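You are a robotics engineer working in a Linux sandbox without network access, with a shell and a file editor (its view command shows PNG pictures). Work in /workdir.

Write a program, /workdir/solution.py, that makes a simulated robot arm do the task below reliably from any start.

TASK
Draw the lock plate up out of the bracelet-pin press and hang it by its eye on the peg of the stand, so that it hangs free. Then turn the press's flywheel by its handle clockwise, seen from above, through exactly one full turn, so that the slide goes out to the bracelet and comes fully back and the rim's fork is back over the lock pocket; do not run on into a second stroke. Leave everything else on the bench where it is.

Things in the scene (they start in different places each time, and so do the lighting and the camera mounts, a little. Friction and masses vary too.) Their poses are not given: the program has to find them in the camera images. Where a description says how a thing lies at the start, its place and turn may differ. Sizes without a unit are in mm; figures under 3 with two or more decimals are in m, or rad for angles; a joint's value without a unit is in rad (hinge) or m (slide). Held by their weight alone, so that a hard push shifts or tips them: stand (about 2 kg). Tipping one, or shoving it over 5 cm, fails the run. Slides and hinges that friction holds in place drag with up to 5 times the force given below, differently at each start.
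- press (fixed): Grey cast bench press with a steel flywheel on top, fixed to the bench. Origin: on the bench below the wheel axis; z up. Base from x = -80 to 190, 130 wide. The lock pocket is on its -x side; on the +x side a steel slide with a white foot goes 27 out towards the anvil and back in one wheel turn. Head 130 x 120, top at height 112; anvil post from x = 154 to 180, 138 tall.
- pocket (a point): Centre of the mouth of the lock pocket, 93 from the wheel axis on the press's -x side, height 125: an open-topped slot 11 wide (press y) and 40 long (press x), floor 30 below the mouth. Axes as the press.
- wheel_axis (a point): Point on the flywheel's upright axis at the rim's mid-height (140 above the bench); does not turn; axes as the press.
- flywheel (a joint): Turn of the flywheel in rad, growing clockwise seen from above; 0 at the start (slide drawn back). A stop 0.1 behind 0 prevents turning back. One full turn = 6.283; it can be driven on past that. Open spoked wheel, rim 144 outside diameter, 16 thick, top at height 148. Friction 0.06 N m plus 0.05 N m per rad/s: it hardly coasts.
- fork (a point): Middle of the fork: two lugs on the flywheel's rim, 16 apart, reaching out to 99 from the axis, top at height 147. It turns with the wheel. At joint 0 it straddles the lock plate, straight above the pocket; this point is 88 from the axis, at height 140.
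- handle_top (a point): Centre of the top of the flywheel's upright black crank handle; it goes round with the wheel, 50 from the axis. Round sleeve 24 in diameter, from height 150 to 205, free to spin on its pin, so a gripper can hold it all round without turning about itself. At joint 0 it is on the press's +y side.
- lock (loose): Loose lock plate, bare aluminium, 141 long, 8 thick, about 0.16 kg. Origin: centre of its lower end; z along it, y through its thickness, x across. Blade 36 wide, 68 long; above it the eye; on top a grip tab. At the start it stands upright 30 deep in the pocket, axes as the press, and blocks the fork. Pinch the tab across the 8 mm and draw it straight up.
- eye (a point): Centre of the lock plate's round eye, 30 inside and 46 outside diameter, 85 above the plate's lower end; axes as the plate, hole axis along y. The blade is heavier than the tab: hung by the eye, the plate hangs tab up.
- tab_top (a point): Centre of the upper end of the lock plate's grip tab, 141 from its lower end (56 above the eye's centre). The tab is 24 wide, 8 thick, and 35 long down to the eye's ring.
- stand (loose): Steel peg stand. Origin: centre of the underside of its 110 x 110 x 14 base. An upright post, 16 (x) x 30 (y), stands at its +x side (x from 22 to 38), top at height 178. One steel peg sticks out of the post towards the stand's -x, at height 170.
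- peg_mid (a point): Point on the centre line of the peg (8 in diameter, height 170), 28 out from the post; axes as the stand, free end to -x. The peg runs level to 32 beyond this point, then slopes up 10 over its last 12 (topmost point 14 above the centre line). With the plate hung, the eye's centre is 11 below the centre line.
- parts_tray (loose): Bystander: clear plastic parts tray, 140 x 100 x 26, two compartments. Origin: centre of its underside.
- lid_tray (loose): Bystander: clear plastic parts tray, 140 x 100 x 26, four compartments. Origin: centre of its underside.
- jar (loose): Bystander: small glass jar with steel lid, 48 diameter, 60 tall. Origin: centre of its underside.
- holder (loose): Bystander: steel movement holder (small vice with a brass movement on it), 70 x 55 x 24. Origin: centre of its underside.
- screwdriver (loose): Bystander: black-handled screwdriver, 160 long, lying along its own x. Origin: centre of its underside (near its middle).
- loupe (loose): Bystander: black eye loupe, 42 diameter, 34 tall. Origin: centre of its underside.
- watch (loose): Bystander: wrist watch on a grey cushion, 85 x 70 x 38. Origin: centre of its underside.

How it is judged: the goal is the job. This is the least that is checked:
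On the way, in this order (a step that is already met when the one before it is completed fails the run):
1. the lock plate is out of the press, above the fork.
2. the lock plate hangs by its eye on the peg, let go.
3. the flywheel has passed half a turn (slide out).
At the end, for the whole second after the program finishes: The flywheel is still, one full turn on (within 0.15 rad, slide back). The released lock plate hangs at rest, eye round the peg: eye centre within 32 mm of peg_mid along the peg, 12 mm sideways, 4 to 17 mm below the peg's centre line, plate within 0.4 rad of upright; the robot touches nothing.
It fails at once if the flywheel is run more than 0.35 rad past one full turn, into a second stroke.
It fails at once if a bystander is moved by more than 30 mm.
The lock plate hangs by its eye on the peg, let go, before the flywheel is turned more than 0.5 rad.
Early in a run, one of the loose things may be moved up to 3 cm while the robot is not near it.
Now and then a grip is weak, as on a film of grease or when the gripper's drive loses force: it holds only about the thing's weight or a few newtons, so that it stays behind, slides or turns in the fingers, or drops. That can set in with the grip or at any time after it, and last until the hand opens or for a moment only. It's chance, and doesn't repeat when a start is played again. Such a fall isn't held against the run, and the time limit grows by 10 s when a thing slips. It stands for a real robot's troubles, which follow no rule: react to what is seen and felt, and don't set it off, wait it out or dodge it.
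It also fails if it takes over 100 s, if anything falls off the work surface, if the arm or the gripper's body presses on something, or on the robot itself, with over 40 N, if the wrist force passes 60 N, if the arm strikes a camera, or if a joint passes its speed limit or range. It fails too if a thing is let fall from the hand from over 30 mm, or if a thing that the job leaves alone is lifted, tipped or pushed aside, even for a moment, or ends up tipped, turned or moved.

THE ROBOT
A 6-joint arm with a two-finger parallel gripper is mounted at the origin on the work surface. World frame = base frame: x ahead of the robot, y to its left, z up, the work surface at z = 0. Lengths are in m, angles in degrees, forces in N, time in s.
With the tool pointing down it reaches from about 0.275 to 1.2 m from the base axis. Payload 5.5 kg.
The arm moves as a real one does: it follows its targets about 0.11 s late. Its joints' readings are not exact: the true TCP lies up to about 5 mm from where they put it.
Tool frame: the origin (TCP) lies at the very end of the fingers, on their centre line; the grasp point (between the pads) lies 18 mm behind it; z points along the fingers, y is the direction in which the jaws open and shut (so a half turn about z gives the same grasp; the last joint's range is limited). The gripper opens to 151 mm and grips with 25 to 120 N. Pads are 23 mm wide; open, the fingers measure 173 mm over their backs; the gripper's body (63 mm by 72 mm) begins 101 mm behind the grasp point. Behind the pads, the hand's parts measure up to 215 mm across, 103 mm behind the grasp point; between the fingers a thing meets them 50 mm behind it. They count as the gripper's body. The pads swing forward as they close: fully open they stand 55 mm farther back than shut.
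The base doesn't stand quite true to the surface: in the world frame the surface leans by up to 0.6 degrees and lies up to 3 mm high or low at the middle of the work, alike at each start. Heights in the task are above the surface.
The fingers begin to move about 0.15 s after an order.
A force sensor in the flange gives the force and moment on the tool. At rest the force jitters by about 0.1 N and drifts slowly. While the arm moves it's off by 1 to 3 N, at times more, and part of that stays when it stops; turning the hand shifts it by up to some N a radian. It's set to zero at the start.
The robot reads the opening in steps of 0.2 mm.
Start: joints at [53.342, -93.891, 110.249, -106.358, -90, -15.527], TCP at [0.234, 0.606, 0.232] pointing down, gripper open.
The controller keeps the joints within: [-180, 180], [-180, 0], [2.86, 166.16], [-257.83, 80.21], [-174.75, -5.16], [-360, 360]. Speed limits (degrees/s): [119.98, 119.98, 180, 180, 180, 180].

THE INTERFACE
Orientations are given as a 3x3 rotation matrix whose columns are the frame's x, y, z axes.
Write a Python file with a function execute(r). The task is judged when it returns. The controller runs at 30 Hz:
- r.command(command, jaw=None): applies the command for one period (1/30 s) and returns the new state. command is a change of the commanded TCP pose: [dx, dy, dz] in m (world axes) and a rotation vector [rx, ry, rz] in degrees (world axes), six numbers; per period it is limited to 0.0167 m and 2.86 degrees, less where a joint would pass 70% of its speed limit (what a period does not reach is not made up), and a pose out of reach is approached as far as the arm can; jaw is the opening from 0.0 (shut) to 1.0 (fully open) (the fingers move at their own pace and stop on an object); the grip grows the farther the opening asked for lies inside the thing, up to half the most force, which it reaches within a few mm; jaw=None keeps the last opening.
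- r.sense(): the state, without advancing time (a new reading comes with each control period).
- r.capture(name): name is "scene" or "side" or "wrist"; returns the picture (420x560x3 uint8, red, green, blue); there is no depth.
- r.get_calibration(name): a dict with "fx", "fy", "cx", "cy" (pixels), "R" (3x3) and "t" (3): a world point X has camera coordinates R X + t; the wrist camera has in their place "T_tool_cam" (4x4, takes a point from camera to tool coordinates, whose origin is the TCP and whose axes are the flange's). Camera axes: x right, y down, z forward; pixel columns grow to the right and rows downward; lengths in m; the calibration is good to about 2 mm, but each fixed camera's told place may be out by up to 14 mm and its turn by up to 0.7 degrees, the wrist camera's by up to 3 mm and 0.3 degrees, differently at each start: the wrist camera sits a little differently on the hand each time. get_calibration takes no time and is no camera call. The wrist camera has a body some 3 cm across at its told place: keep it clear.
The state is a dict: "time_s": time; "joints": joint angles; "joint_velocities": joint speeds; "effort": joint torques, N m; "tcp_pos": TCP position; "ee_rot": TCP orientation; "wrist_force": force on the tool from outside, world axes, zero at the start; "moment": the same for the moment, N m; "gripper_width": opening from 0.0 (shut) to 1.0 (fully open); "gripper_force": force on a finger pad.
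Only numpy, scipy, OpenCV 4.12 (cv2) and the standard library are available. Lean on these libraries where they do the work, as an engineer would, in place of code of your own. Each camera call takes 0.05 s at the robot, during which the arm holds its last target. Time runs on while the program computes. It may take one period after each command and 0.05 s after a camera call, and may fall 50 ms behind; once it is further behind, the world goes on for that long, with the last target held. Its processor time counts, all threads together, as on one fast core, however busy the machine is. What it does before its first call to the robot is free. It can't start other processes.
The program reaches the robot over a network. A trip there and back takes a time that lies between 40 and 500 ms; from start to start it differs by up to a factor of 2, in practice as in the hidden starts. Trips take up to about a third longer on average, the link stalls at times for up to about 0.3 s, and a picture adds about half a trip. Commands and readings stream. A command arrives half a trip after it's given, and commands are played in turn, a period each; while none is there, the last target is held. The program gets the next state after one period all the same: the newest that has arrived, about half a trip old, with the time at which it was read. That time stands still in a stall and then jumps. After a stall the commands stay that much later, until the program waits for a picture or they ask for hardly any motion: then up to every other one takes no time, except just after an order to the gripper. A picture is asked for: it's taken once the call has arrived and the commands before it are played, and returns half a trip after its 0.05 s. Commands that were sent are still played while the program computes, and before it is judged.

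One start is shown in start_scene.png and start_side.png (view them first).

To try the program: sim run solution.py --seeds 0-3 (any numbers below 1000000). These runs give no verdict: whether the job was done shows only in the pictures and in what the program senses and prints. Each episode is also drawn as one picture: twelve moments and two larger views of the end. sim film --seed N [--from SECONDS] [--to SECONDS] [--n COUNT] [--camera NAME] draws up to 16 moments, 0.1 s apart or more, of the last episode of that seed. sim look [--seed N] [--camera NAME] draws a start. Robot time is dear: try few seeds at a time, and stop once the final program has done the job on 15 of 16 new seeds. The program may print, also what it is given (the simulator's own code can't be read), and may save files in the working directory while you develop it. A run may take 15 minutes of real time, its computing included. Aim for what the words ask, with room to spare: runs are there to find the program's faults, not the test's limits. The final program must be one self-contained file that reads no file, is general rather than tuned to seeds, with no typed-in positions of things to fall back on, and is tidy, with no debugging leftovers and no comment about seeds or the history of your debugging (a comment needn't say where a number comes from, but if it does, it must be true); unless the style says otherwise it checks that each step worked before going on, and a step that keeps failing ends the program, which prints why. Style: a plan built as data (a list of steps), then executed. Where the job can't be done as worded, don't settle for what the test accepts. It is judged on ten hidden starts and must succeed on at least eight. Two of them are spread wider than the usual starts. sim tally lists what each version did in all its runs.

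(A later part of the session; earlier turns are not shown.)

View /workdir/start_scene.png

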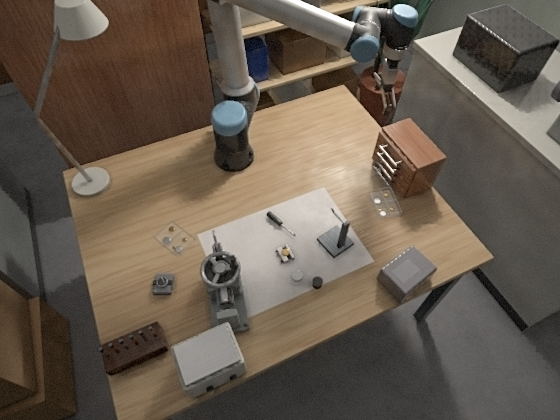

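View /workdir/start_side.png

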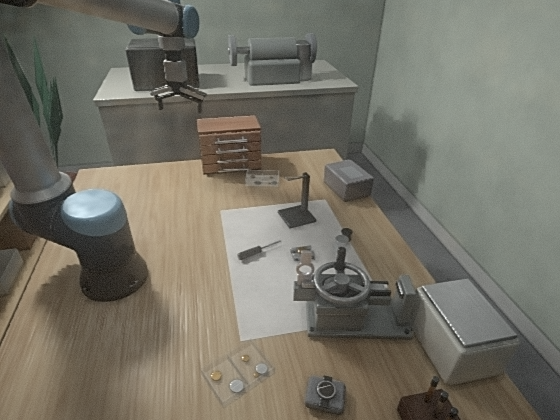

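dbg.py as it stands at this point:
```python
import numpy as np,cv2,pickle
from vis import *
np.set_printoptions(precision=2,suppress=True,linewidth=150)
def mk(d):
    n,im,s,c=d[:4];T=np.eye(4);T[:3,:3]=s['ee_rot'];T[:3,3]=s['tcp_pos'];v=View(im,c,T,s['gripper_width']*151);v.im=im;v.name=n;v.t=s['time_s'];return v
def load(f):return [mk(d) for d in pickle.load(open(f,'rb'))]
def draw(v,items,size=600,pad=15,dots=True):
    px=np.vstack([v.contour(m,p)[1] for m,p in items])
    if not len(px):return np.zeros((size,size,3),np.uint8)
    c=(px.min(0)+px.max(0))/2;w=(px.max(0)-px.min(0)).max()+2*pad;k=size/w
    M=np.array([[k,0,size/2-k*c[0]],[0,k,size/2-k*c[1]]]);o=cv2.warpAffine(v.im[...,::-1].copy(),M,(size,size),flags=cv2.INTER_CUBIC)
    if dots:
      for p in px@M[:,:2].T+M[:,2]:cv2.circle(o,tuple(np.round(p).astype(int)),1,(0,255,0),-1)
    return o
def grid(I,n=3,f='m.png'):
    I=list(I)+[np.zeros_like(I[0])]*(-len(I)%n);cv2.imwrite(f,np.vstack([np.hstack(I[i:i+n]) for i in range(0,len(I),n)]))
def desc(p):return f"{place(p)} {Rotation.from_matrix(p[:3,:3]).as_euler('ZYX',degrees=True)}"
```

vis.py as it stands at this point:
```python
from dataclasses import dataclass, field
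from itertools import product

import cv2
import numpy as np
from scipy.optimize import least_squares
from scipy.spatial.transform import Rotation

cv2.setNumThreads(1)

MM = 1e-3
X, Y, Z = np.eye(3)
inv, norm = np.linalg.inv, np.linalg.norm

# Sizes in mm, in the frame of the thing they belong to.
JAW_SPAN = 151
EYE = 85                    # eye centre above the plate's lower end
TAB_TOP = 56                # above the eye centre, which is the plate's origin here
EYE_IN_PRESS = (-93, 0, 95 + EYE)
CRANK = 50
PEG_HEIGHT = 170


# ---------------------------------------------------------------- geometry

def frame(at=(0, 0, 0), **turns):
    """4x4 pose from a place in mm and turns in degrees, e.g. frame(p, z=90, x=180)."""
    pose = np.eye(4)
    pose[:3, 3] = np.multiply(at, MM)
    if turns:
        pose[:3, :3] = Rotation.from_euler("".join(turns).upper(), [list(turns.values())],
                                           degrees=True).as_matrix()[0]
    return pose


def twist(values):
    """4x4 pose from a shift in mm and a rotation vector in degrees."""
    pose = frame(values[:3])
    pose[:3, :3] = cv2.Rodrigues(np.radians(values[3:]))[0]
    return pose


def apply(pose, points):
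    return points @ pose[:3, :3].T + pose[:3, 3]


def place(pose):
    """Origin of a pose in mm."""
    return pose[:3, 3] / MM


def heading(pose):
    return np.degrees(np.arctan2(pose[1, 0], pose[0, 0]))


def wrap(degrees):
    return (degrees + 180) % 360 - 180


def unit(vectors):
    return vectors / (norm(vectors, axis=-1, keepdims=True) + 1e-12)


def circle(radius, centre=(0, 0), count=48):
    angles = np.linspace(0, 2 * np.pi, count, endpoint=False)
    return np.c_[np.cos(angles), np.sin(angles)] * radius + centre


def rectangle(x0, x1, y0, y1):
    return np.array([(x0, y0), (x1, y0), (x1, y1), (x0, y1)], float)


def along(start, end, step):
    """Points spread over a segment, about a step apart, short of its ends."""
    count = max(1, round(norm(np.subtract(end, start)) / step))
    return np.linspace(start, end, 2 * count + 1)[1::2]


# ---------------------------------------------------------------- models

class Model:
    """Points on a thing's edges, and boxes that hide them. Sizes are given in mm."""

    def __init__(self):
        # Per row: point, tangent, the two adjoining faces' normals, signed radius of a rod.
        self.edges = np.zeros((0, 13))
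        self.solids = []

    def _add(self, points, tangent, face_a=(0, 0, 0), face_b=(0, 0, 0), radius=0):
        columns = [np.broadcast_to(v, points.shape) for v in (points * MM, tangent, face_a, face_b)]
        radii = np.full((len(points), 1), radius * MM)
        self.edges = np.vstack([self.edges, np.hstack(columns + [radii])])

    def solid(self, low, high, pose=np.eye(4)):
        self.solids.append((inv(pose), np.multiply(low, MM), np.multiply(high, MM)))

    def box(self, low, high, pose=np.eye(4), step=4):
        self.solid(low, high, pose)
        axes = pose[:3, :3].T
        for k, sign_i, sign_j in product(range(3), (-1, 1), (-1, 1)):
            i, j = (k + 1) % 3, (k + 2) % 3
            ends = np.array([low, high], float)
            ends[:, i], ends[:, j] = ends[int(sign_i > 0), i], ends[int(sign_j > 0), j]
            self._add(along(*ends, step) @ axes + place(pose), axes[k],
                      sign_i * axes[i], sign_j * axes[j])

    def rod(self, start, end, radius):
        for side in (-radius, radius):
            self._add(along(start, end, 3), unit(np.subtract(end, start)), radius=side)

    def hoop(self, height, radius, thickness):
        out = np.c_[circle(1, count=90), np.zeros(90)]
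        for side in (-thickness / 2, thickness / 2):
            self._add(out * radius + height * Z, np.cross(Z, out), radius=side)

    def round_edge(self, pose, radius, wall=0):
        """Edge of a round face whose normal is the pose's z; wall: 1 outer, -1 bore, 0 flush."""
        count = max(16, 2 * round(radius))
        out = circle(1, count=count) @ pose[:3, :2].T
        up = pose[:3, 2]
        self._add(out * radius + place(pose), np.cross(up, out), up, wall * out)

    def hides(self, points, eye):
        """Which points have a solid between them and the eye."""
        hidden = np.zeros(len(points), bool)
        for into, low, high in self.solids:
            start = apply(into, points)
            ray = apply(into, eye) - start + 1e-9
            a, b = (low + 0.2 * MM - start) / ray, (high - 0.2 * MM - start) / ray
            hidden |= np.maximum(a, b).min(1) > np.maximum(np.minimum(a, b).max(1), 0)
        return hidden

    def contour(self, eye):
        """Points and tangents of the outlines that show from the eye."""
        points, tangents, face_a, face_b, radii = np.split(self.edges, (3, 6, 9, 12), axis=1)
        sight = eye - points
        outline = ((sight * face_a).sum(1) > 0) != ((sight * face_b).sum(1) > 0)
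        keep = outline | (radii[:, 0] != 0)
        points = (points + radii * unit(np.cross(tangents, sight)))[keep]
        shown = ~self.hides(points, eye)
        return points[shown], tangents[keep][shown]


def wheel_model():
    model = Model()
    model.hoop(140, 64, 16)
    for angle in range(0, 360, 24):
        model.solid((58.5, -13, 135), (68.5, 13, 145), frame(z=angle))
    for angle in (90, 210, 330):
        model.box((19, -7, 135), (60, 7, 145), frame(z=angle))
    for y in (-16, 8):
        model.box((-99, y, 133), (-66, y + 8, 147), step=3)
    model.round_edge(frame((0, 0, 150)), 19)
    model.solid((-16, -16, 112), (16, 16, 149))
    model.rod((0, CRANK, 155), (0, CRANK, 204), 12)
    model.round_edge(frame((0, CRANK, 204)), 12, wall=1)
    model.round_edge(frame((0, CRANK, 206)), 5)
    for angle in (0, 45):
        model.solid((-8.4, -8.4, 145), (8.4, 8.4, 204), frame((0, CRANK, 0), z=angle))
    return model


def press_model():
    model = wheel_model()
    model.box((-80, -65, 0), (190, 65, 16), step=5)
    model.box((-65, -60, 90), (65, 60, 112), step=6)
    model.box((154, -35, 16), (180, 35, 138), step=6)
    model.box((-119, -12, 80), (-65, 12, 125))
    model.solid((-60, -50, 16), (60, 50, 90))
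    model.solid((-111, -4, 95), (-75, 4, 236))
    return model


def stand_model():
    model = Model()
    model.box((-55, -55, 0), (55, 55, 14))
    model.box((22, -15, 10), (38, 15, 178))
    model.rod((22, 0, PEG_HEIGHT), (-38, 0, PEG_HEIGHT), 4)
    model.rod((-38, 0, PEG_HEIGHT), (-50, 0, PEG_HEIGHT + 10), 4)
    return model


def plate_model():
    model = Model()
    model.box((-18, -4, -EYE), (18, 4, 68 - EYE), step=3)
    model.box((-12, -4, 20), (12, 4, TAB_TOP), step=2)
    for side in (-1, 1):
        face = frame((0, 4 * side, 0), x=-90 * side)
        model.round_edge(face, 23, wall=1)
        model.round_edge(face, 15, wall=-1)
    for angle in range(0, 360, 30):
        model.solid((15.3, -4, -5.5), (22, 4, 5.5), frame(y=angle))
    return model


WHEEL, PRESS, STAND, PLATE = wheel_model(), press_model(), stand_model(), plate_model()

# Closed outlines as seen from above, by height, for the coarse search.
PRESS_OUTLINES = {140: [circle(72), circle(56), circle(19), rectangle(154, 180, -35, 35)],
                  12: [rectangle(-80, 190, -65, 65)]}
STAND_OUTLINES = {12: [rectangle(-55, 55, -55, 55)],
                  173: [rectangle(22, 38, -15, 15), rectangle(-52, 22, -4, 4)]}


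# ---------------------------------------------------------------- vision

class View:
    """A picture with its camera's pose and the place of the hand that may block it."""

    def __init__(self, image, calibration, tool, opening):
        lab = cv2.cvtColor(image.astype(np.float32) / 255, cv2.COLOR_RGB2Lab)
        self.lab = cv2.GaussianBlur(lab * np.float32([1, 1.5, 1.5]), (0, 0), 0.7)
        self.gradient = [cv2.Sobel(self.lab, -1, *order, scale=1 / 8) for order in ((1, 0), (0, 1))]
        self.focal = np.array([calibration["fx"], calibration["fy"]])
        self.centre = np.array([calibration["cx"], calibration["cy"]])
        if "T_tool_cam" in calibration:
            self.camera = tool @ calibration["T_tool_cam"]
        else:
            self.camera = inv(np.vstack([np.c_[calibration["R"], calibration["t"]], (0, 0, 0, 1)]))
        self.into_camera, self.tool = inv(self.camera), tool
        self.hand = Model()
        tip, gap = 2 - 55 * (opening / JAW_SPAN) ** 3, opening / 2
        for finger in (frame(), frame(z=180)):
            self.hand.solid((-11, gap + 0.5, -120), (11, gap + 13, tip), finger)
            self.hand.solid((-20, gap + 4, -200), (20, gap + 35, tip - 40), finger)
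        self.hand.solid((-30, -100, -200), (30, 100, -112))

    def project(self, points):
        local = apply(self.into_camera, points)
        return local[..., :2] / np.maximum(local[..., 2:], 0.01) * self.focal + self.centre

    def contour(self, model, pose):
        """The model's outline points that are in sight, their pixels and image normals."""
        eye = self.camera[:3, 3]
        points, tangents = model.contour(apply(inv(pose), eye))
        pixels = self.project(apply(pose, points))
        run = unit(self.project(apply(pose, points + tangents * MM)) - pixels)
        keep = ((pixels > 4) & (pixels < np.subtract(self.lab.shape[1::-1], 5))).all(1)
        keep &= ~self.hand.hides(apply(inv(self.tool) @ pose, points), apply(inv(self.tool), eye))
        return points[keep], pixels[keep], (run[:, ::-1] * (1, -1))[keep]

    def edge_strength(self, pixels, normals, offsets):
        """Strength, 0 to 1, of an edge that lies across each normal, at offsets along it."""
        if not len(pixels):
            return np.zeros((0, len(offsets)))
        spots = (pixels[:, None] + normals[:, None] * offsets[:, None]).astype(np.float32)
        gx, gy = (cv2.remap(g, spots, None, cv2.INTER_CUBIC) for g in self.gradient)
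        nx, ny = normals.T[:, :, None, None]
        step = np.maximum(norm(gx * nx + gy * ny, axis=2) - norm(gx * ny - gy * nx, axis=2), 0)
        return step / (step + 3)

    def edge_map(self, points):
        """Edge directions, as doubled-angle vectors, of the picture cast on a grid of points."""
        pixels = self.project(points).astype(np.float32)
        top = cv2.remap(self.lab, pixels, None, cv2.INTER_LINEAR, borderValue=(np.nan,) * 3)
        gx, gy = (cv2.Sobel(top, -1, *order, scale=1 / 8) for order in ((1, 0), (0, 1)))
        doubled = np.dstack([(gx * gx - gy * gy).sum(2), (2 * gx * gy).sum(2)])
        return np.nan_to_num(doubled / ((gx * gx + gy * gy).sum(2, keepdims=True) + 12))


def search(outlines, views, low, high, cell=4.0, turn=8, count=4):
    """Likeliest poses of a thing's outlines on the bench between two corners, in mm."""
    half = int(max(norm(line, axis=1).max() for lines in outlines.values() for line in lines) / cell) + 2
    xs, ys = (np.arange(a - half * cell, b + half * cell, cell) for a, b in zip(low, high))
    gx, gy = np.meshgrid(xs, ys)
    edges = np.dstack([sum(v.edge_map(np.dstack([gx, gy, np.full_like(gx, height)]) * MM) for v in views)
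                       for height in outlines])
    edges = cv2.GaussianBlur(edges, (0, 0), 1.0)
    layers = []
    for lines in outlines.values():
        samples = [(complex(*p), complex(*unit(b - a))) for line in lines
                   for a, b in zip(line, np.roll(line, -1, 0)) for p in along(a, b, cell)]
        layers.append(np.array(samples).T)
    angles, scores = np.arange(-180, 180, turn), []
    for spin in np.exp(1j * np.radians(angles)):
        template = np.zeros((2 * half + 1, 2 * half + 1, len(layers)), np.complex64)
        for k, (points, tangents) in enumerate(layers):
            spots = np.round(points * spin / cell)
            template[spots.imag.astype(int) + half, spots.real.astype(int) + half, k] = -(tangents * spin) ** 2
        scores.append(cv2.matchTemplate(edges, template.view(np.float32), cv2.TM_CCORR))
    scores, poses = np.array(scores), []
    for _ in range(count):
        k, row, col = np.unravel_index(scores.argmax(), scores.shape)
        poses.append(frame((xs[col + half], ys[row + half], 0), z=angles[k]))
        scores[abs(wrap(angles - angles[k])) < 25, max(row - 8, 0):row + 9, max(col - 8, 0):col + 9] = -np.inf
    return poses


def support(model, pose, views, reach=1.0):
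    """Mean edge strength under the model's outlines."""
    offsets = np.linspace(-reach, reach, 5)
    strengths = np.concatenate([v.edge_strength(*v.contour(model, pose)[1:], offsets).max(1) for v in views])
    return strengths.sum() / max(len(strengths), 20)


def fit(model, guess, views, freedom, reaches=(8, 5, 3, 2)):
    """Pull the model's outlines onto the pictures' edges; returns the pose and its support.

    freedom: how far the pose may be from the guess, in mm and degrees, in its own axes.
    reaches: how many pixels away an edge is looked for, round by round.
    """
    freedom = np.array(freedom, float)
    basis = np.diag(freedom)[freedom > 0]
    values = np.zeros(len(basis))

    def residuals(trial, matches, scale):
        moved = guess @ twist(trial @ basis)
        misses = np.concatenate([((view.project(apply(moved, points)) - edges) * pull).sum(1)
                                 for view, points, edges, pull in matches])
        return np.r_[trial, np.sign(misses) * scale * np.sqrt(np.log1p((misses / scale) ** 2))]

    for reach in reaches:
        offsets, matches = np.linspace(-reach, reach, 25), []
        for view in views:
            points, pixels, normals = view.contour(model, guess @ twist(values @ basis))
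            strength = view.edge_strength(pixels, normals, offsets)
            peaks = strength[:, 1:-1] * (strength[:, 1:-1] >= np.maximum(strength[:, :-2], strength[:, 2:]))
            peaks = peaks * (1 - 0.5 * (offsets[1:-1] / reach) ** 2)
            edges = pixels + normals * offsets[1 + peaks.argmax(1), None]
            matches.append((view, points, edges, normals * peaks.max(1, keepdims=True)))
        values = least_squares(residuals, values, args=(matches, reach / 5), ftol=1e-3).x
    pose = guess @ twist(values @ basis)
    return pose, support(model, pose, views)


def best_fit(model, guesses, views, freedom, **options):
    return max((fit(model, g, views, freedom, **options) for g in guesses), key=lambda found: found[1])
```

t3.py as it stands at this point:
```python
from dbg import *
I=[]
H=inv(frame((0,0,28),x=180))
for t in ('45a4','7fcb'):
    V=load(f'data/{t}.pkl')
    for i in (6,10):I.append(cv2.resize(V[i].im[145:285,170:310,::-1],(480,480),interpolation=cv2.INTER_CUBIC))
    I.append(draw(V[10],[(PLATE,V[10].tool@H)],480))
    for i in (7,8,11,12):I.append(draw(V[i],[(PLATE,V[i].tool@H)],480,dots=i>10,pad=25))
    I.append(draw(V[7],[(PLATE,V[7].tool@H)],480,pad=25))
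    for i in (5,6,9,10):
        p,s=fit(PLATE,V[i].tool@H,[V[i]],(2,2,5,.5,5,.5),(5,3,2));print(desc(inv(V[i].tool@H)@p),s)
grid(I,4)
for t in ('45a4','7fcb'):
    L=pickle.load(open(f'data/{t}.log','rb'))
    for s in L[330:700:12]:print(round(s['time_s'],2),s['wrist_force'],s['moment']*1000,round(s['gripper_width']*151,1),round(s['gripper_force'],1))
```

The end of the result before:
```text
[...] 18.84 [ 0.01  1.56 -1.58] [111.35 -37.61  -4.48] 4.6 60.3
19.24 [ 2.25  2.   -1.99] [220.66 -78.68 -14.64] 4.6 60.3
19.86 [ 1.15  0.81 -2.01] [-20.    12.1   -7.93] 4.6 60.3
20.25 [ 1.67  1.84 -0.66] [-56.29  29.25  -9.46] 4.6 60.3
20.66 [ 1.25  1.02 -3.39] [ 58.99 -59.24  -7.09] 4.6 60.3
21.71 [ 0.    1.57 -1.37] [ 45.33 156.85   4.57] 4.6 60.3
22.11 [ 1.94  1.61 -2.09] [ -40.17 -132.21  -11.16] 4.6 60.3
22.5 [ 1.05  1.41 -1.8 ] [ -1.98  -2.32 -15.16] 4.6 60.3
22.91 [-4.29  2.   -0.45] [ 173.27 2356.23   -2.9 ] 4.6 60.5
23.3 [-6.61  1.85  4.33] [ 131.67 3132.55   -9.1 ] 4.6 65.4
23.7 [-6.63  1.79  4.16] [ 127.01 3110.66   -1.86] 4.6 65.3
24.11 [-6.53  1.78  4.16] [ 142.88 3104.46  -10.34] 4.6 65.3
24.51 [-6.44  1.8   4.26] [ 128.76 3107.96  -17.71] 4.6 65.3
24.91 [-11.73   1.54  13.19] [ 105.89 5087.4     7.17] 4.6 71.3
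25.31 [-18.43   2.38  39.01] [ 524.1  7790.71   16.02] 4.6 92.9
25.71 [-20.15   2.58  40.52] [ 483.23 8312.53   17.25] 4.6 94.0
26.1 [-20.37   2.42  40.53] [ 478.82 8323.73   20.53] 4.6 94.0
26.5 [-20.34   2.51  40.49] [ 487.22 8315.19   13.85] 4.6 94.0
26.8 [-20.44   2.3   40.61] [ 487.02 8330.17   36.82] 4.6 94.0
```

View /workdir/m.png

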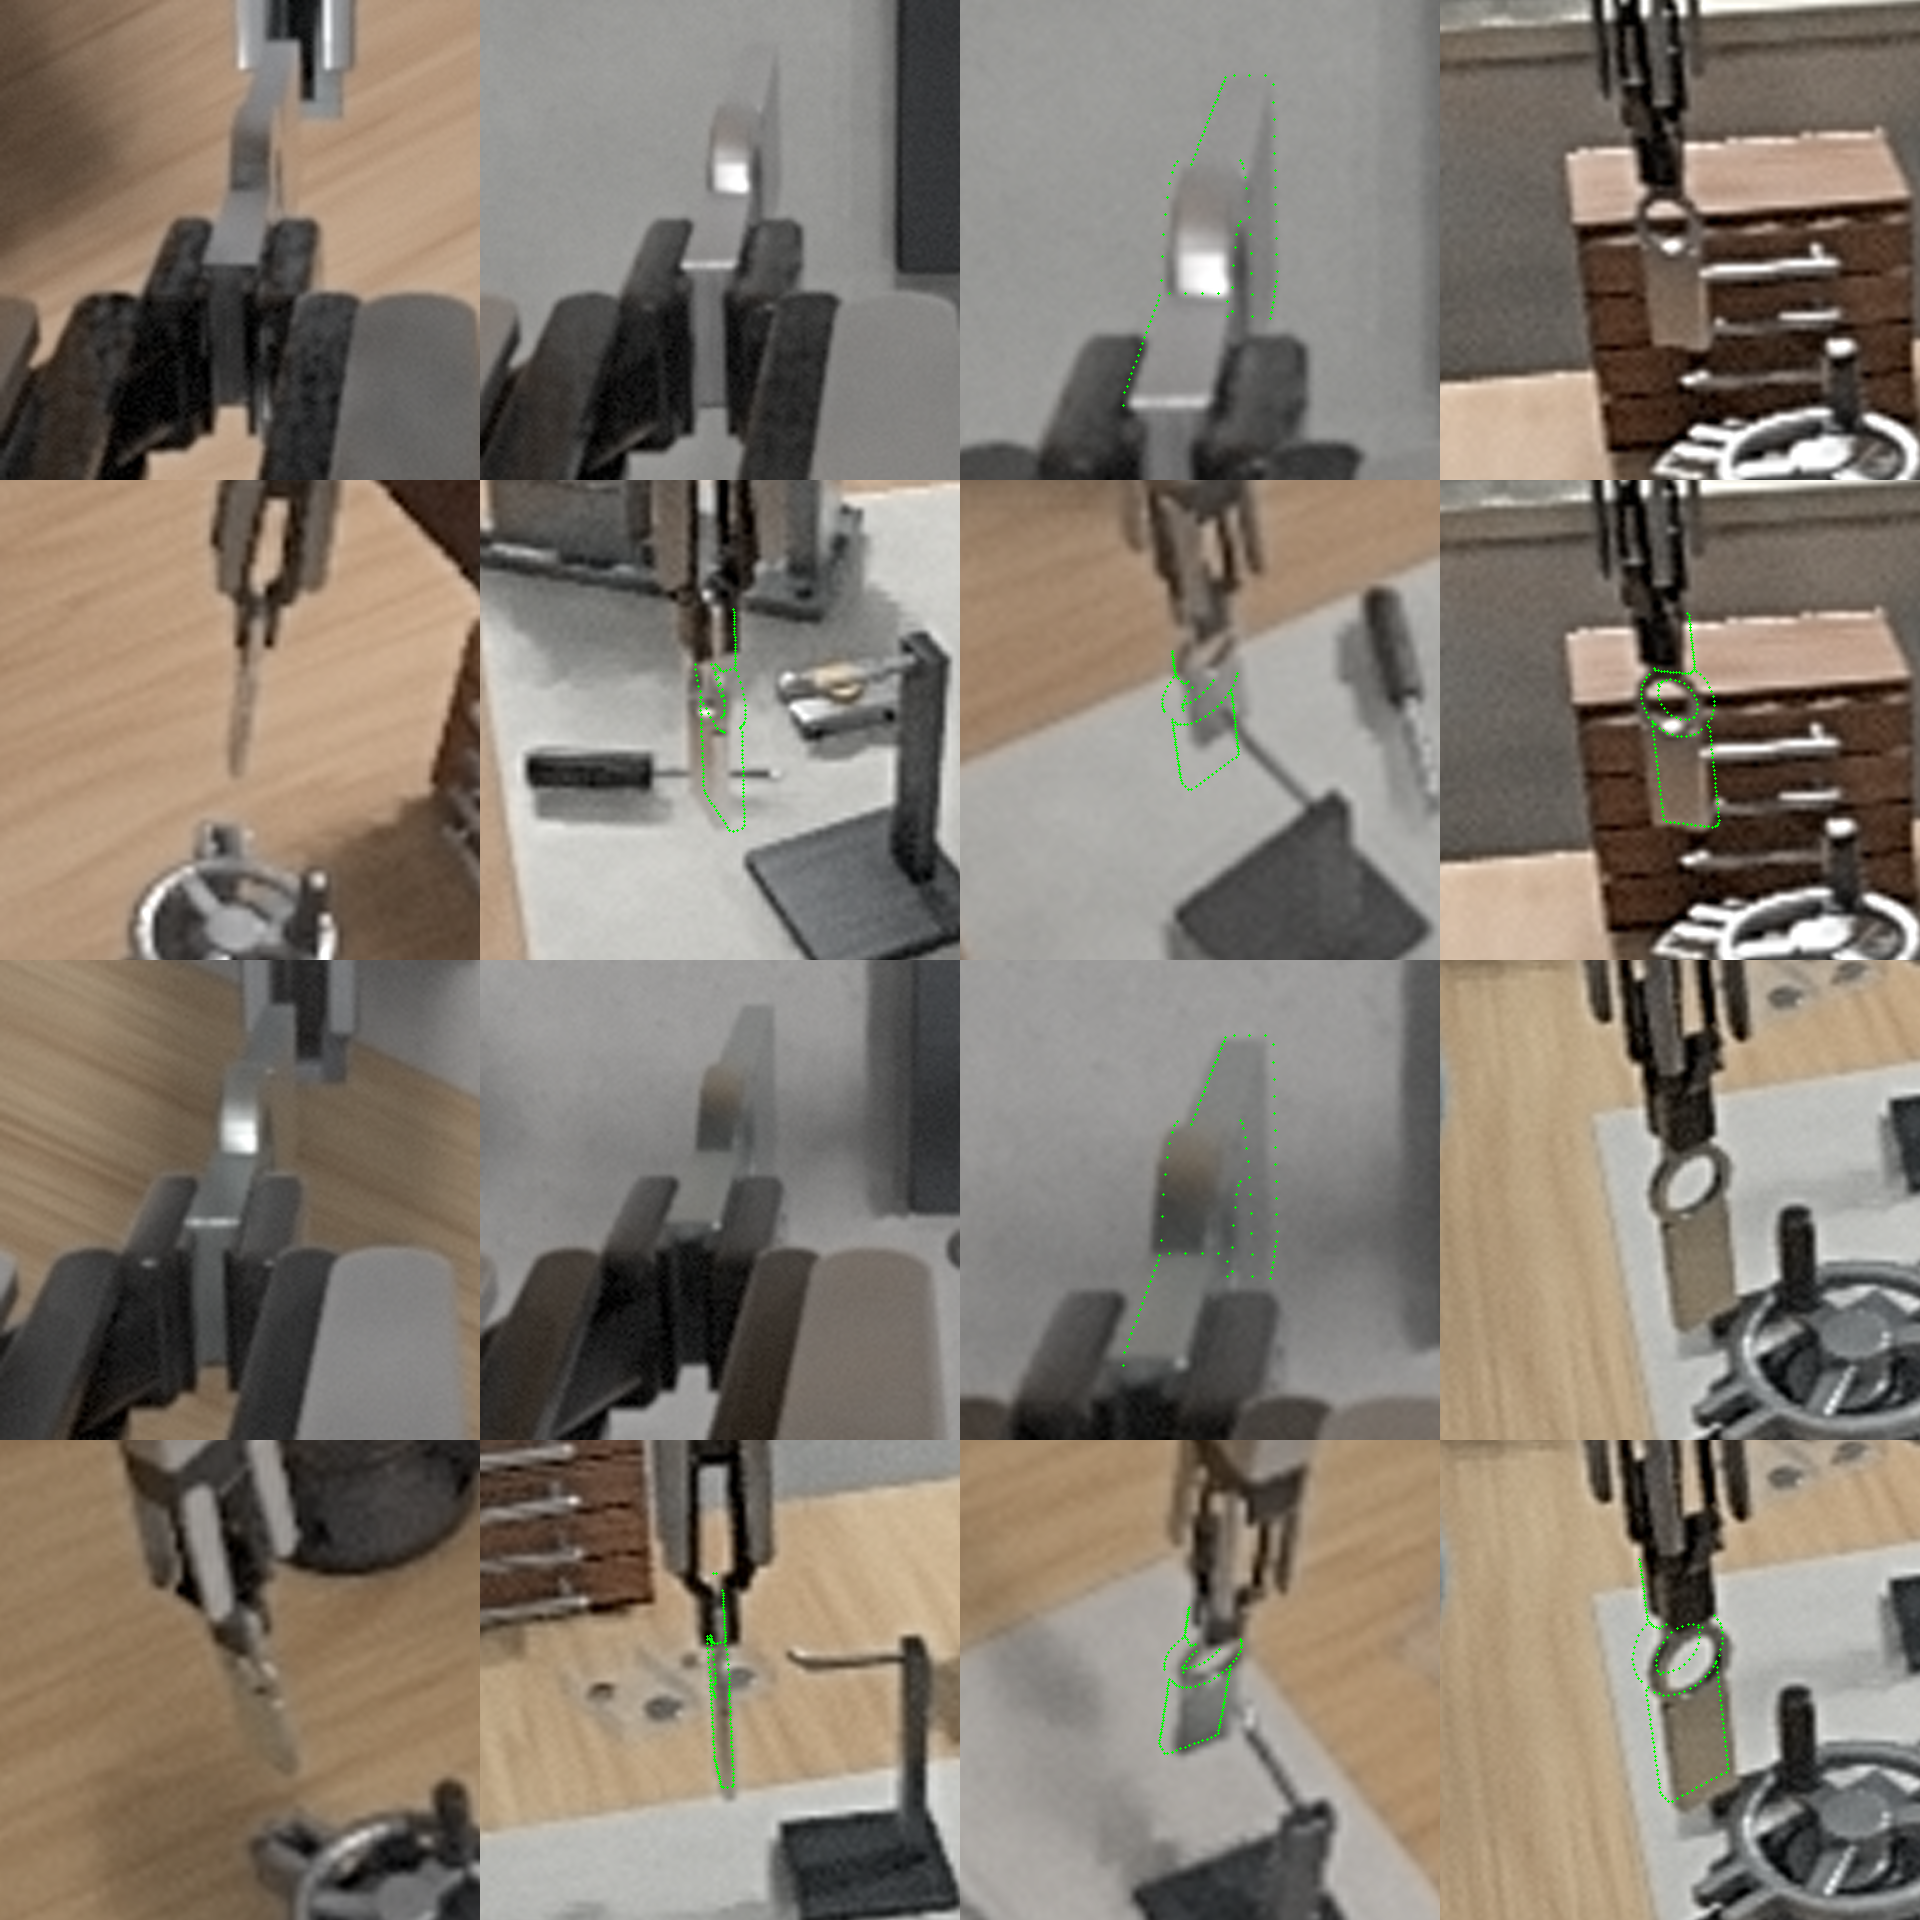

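```bash
cd /workdir; python3 - <<'E'
s=open('vis.py').read()
def rep(a,b):
    global s
    assert a in s,a
    s=s.replace(a,b)
rep("from dataclasses import dataclass, field\nfrom itertools import product\n",'''"""Hang the press's lock plate on the stand's peg, then crank the flywheel one full turn.

Things are found in the wrist camera: an outline search gives a rough pose, and an edge
model built from the thing's sizes is then fitted to the pictures. PLAN, at the end, lists
the steps and where to go on when a step's check fails.
Places are in mm and angles in degrees; the 4x4 poses hold metres, as the robot does.
"""
from itertools import product
from typing import Callable, NamedTuple
''')
rep("JAW_SPAN = 151\n","JAW_SPAN = 151\nFINGER_LINK = 80            # radius on which the pads swing\nPAD_WIDTH = 23\n")
rep('''def along(start, end, step):
    """Points spread over a segment, about a step apart, short of its ends."""
    count = max(1, round''','''def pad_setback(opening):
    """How far the fingertips stand behind the TCP at an opening."""
    return FINGER_LINK - np.sqrt(FINGER_LINK ** 2 - (opening / 2) ** 2)


def along(start, end, step, least=1):
    """Points spread over a segment, about a step apart, short of its ends."""
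    count = max(least, round''')
rep('''    def __init__(self):
        # Per row''','''    def __init__(self, creases=False):
        self.creases = creases      # whether edges between two visible faces count too
        # Per row''')
rep("step=4):\n        self.solid","step=4, least=1):\n        self.solid")
rep("along(*ends, step)","along(*ends, step, least)")
rep('''        outline = ((sight * face_a).sum(1) > 0) != ((sight * face_b).sum(1) > 0)
        keep = outline | (radii[:, 0] != 0)''','''        front_a, front_b = (sight * face_a).sum(1) > 0, (sight * face_b).sum(1) > 0
        keep = (front_a != front_b) | (front_a & self.creases) | (radii[:, 0] != 0)''')
rep('''def plate_model():
    model = Model()
    model.box((-18, -4, -EYE), (18, 4, 68 - EYE), step=3)
    model.box((-12, -4, 20), (12, 4, TAB_TOP), step=2)
''','''def tab_model():
    model = Model(creases=True)
    model.box((-12, -4, 20), (12, 4, TAB_TOP), step=3, least=10)
    return model


def plate_model():
    model = tab_model()
    model.box((-18, -4, -EYE), (18, 4, 68 - EYE), least=10)
''')
rep("WHEEL, PRESS, STAND, PLATE = wheel_model(), press_model(), stand_model(), plate_model()","WHEEL, PRESS, STAND = wheel_model(), press_model(), stand_model()\nTAB, PLATE = tab_model(), plate_model()")
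rep("rectangle(-52, 22, -4, 4)]}\n","""rectangle(-52, 22, -4, 4)]}
FLAT_PLATE_OUTLINES = {7: [circle(23), circle(15), rectangle(17, EYE, -18, 18),
                           rectangle(-TAB_TOP, -20, -12, 12)]}
""")
rep("tip, gap = 2 - 55 * (opening / JAW_SPAN) ** 3, opening / 2","tip, gap = -pad_setback(opening), opening / 2 + 2")
rep("(-11, gap + 0.5, -120), (11, gap + 13, tip), finger)","(-11, gap, tip - 36), (11, gap + 10, tip), finger)")
rep("(-20, gap + 4, -200), (20, gap + 35, tip - 40)","(-20, gap + 12, -200), (20, gap + 35, tip - 40)")
rep('''        self.into_camera, self.tool = inv(self.camera), tool''','''        self.into_camera, self.tool = inv(self.camera), tool''')
open('vis.py','w').write(s)
E
cat > t4.py <<'E'
from dbg import *
import time
I=[]
H=inv(frame((0,0,28),x=180))
for t in ('45a4','7fcb'):
    V=load(f'data/{t}.pkl')
    for i in (6,9,10):
        v=V[i];N=v.tool@H;t0=time.time()
        R=[fit(PLATE,N@frame((0,0,44),y=a)@frame((0,0,-44-s)),[v],(2,1.5,4,.5,5,.5),(5,3,2)) for s in (-12,-6,0,6,12,18,24) for a in (-10,0,10)]
        R.sort(key=lambda r:-r[1]);print(t,i,time.time()-t0)
        print([(*place(inv(N)@p).round(1).tolist(),round(float(s),2)) for p,s in R[:8]])
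        I.append(draw(v,[(PLATE,R[0][0])],480))
    S0=best_fit(STAND,search(STAND_OUTLINES,V[:1],(280,-480),(800,480)),V[:1],(20,20,3,0,0,10));print(desc(S0[0]),S0[1])
    c=place(S0[0])[:2]
    S=best_fit(STAND,search(STAND_OUTLINES,V[9:10],c-45,c+45),V[9:10],(20,20,3,0,0,10));print(desc(S[0]),S[1])
    S=fit(STAND,S[0],V[9:11],(20,20,3,0,0,10));print(desc(S[0]),S[1])
    if t=='45a4':
        S=best_fit(STAND,search(STAND_OUTLINES,V[14:15],c-45,c+45),V[14:15],(20,20,3,0,0,10));print(desc(S[0]),S[1])
        for x in range(-30,20,8):
            p,s=fit(PLATE,S[0]@frame((x,0,159),z=90),V[14:15],(2,8,1.5,4,4,10));print(desc(inv(S[0])@p),s)
        I+=[draw(V[14],[(STAND,S[0])],480,dots=False,pad=40)]
grid(I,4)
E
OMP_NUM_THREADS=1 python3 t4.py
```

View /workdir/m.png

```text
45a4 6 0.49265050888061523
[(-1.5, -0.0, -4.9, 0.51), (-0.3, -0.4, -0.8, 0.51), (0.8, -0.7, 3.3, 0.51), (0.4, -0.7, 11.5, 0.45), (-1.7, 0.2, -11.2, 0.43), (-2.0, 0.5, -16.2, 0.42), (-2.2, 0.9, -21.7, 0.41), (8.9, -0.2, -6.5, 0.41)]
45a4 9 0.47544240951538086
[(-1.5, -0.1, -5.0, 0.44), (1.1, -0.7, 4.4, 0.43), (0.2, -0.4, -0.3, 0.41), (-7.9, -0.1, 0.2, 0.39), (-5.9, -0.6, 13.2, 0.38), (0.5, -0.7, 11.2, 0.38), (-7.2, -0.2, 6.8, 0.37), (-9.7, 0.9, -18.5, 0.36)]
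45a4 10 0.47806644439697266
[(-1.6, -0.1, -5.0, 0.45), (0.8, -0.7, 4.7, 0.45), (-0.4, -0.4, -0.4, 0.44), (-8.8, -0.1, 1.2, 0.4), (0.5, -0.7, 11.1, 0.39), (-7.7, -0.2, 7.6, 0.37), (-0.3, 0.3, -12.3, 0.35), (-0.8, 0.8, -17.4, 0.35)]
[ 535.79 -104.67   -3.37] [12.78  0.    0.  ] 0.6322118062337384
[ 539.1  -124.74   -3.14] [13.09  0.    0.  ] 0.6174651219192634
[ 539.66 -124.39   -2.72] [13.32  0.    0.  ] 0.6152596017106435
[ 540.66 -129.41   -1.61] [17.72  0.    0.  ] 0.5310352915347506
[-25.76  -0.34 158.97] [90.5   1.88 -0.86] 0.13553177447203205
[-24.91   0.44 158.97] [87.2   0.89 -5.  ] 0.18293548740349466
[-12.34  -0.24 159.07] [84.95  1.81 -0.71] 0.17551330061607434
[ -6.9   -1.22 159.08] [77.88  2.89 -1.03] 0.20610868942890087
[  1.84  -0.28 159.03] [93.61  1.8   0.57] 0.1737127950222468
[ 10.21  -1.18 159.01] [86.9   2.44 -2.5 ] 0.17866287131548536
[ 16.07   1.06 158.88] [96.25  0.13  1.4 ] 0.15707528928908174
7fcb 6 0.37260985374450684
[(1.0, 1.1, 5.9, 0.43), (-1.0, 1.6, -3.5, 0.43), (0.1, 1.3, 0.5, 0.42), (1.3, 0.9, 12.6, 0.39), (-6.4, 1.3, 7.1, 0.34), (-5.0, 0.9, 11.9, 0.34), (9.0, 1.3, 0.3, 0.34), (-0.2, 1.1, -23.7, 0.34)]
7fcb 9 0.34003591537475586
[(-6.4, 1.3, 7.9, 0.35), (1.3, 0.8, 9.8, 0.35), (0.7, 1.1, 5.9, 0.35), (0.1, 1.3, 0.8, 0.34), (-5.1, 0.9, 12.3, 0.34), (-1.0, 1.7, -3.4, 0.34), (-7.7, 1.5, 2.8, 0.31), (-8.9, 1.7, -2.9, 0.29)]
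7fcb 10 0.3126945495605469
[(0.6, 1.0, 5.8, 0.37), (1.4, 0.8, 11.5, 0.36), (-1.2, 1.6, -3.2, 0.36), (-0.0, 1.2, 1.0, 0.36), (-5.5, 1.3, 7.7, 0.28), (-0.7, 1.7, -10.0, 0.27), (-4.4, 0.9, 12.8, 0.27), (-6.2, 1.5, 2.2, 0.25)]
[596.97 188.21   1.8 ] [-4.73  0.    0.  ] 0.5340488661001314
[620.07 174.75  -1.19] [-5.35  0.    0.  ] 0.5506880443834138
[619.56 174.82   0.49] [-5.47  0.    0.  ] 0.548657014978461
```

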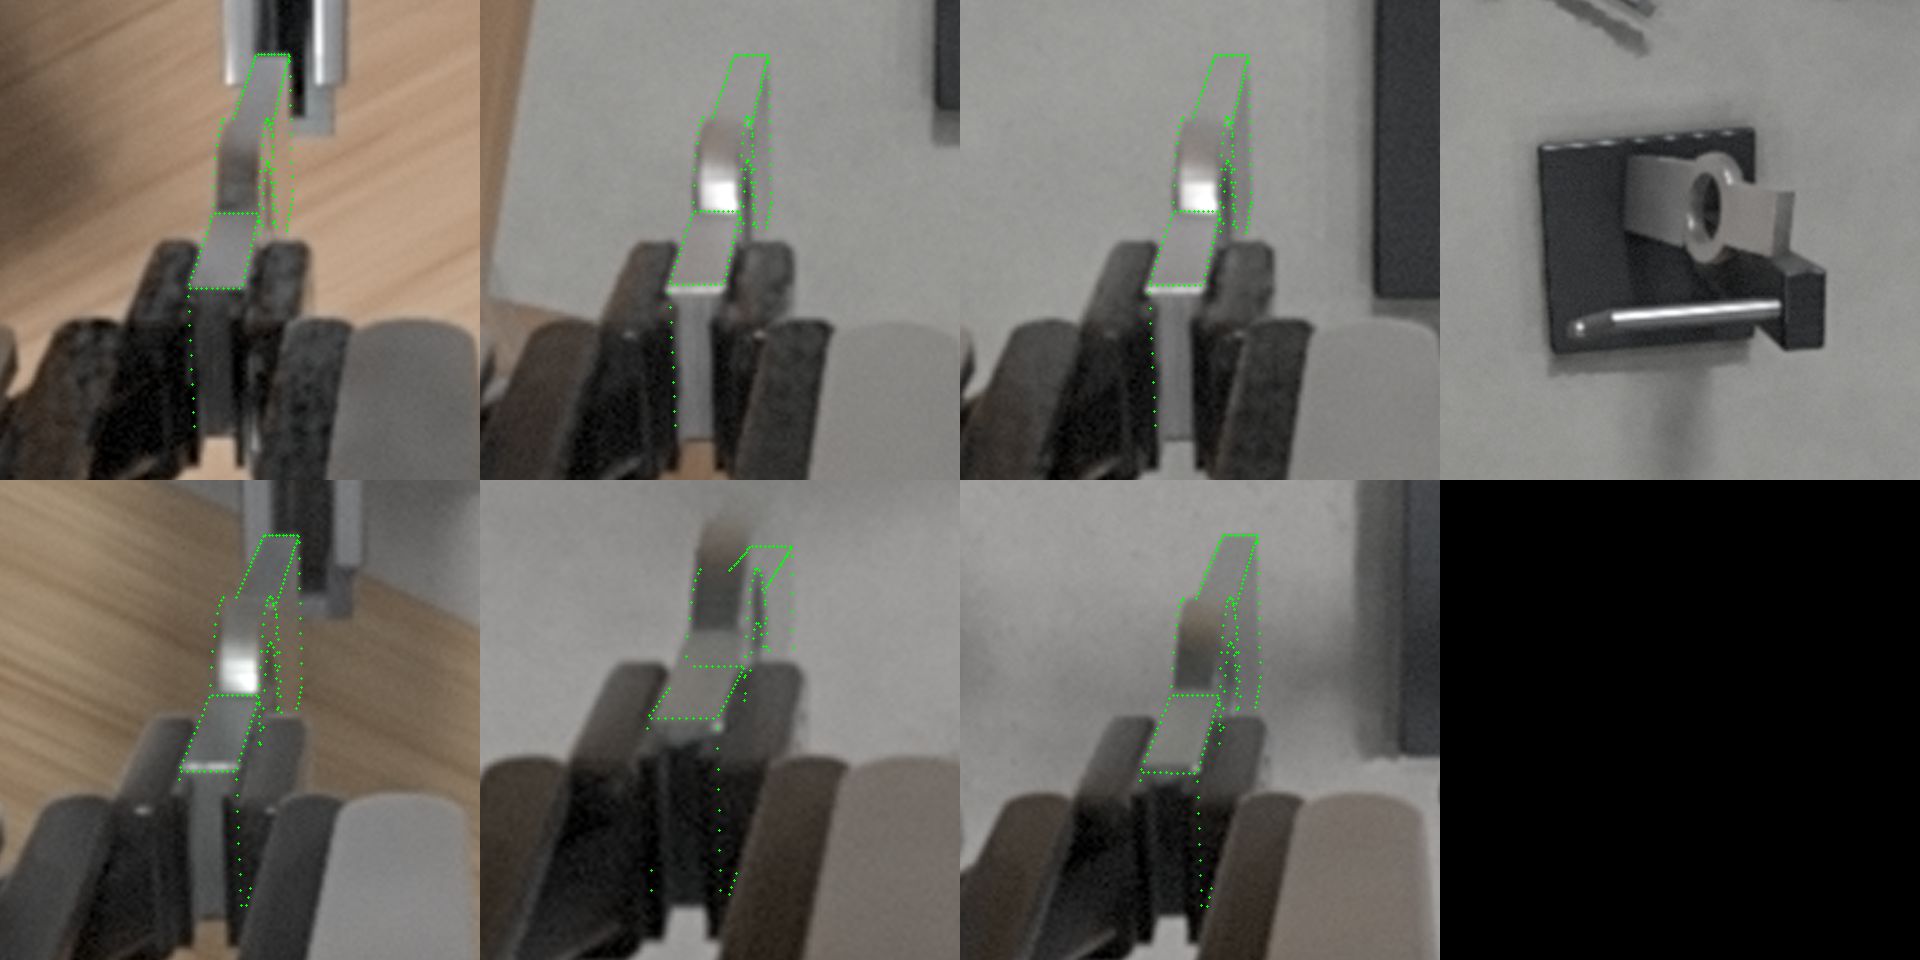

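```bash
cd /workdir; python3 - <<'E'
s=open('vis.py').read()
def rep(a,b):
    global s
    assert a in s,a
    s=s.replace(a,b)
rep("        self.hand.solid((-30, -100, -200), (30, 100, -112))\n","            self.hand.solid((-20, 20, -200), (20, 100, -115), finger)\n        self.hand.solid((-25, -40, -200), (25, 40, -145))\n")
rep("reaches=(8, 5, 3, 2)):","reaches=(8, 5, 3, 2), pivot=(0, 0, 0)):")
rep("round by round.\n","round by round.\n    pivot: the model's point about which it turns.\n")
rep("""    def residuals(trial, matches, scale):
        moved = guess @ twist(trial @ basis)
""","""    about, back = guess @ frame(pivot), inv(frame(pivot))

    def posed(trial):
        return about @ twist(trial @ basis) @ back

    def residuals(trial, matches, scale):
        moved = posed(trial)
""")
rep("    values = np.zeros(len(basis))\n\n","    values = np.zeros(len(basis))\n")
rep("view.contour(model, guess @ twist(values @ basis))","view.contour(model, posed(values))")
rep("pose = guess @ twist(values @ basis)","pose = posed(values)")
open('vis.py','w').write(s)
E
cat > t4.py <<'E'
from dbg import *
I=[]
for t in ('45a4','7fcb'):
    V=load(f'data/{t}.pkl')
    H=inv(frame((0,0,28),x=180));p,s=fit(PLATE,V[5].tool@H,[V[5]],(2,2,0,0,1,0),(5,3,2),(0,0,42));print(desc(inv(V[5].tool@H)@p),s);H=inv(V[5].tool)@p
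    I.append(draw(V[5],[(PLATE,p)],480))
    for i in (6,9,10):
        v=V[i];N=v.tool@H
        R=[fit(PLATE,N@frame((0,0,42),y=a)@frame((0,0,-42-s)),[v],(0,0,4,0,5,0),(4,2),(0,0,42)) for s in (-12,-6,0,6,12,18,24) for a in (-10,0,10)]
        R.sort(key=lambda r:-r[1])
        print([(*place(inv(N)@p).round(1).tolist()[::2],round(float(s),2)) for p,s in R[:8]])
        I.append(draw(v,[(PLATE,R[0][0])],480))
grid(I,4)
E
OMP_NUM_THREADS=1 python3 t4.py
```

View /workdir/m.png

```text
[-1.18 -0.15  0.  ] [ 0.    0.59 -0.  ] 0.4815252187908566
[(0.8, -0.9, 0.49), (0.8, -1.2, 0.49), (0.8, 5.2, 0.44), (0.8, 12.1, 0.42), (0.3, -9.6, 0.42), (-0.0, -14.0, 0.41), (7.1, -1.3, 0.4), (8.6, -5.5, 0.39)]
[(0.5, -2.4, 0.42), (0.6, 1.7, 0.41), (1.4, 0.2, 0.4), (0.7, 10.3, 0.38), (-6.2, 7.7, 0.35), (-5.4, 13.1, 0.34), (1.3, -10.1, 0.33), (1.6, -14.9, 0.33)]
[(0.5, 2.0, 0.43), (0.5, -2.3, 0.42), (1.1, 0.4, 0.42), (0.3, 10.7, 0.4), (0.6, -9.4, 0.35), (-6.5, 7.8, 0.34), (-5.4, 13.1, 0.34), (1.1, -14.0, 0.33)]
[-0.38  1.57  0.  ] [-0.    0.71  0.  ] 0.4059743112961497
[(0.5, 3.0, 0.42), (-0.1, 0.3, 0.42), (0.2, -0.7, 0.41), (-0.1, 11.2, 0.35), (8.7, -5.8, 0.33), (-0.3, -9.6, 0.33), (-4.1, 13.1, 0.33), (-0.6, -14.8, 0.33)]
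[(0.3, 0.6, 0.35), (-0.6, 10.4, 0.35), (0.6, 5.9, 0.34), (-0.3, -2.0, 0.34), (-6.5, 8.9, 0.32), (-6.0, 4.2, 0.32), (-6.3, 7.7, 0.32), (-7.4, -2.9, 0.29)]
[(0.2, 0.6, 0.37), (0.5, 5.0, 0.37), (-0.2, 10.1, 0.34), (0.0, -3.0, 0.33), (-0.2, -8.4, 0.28), (-4.9, 3.6, 0.27), (-6.6, 10.5, 0.27), (-6.1, 7.4, 0.26)]
```

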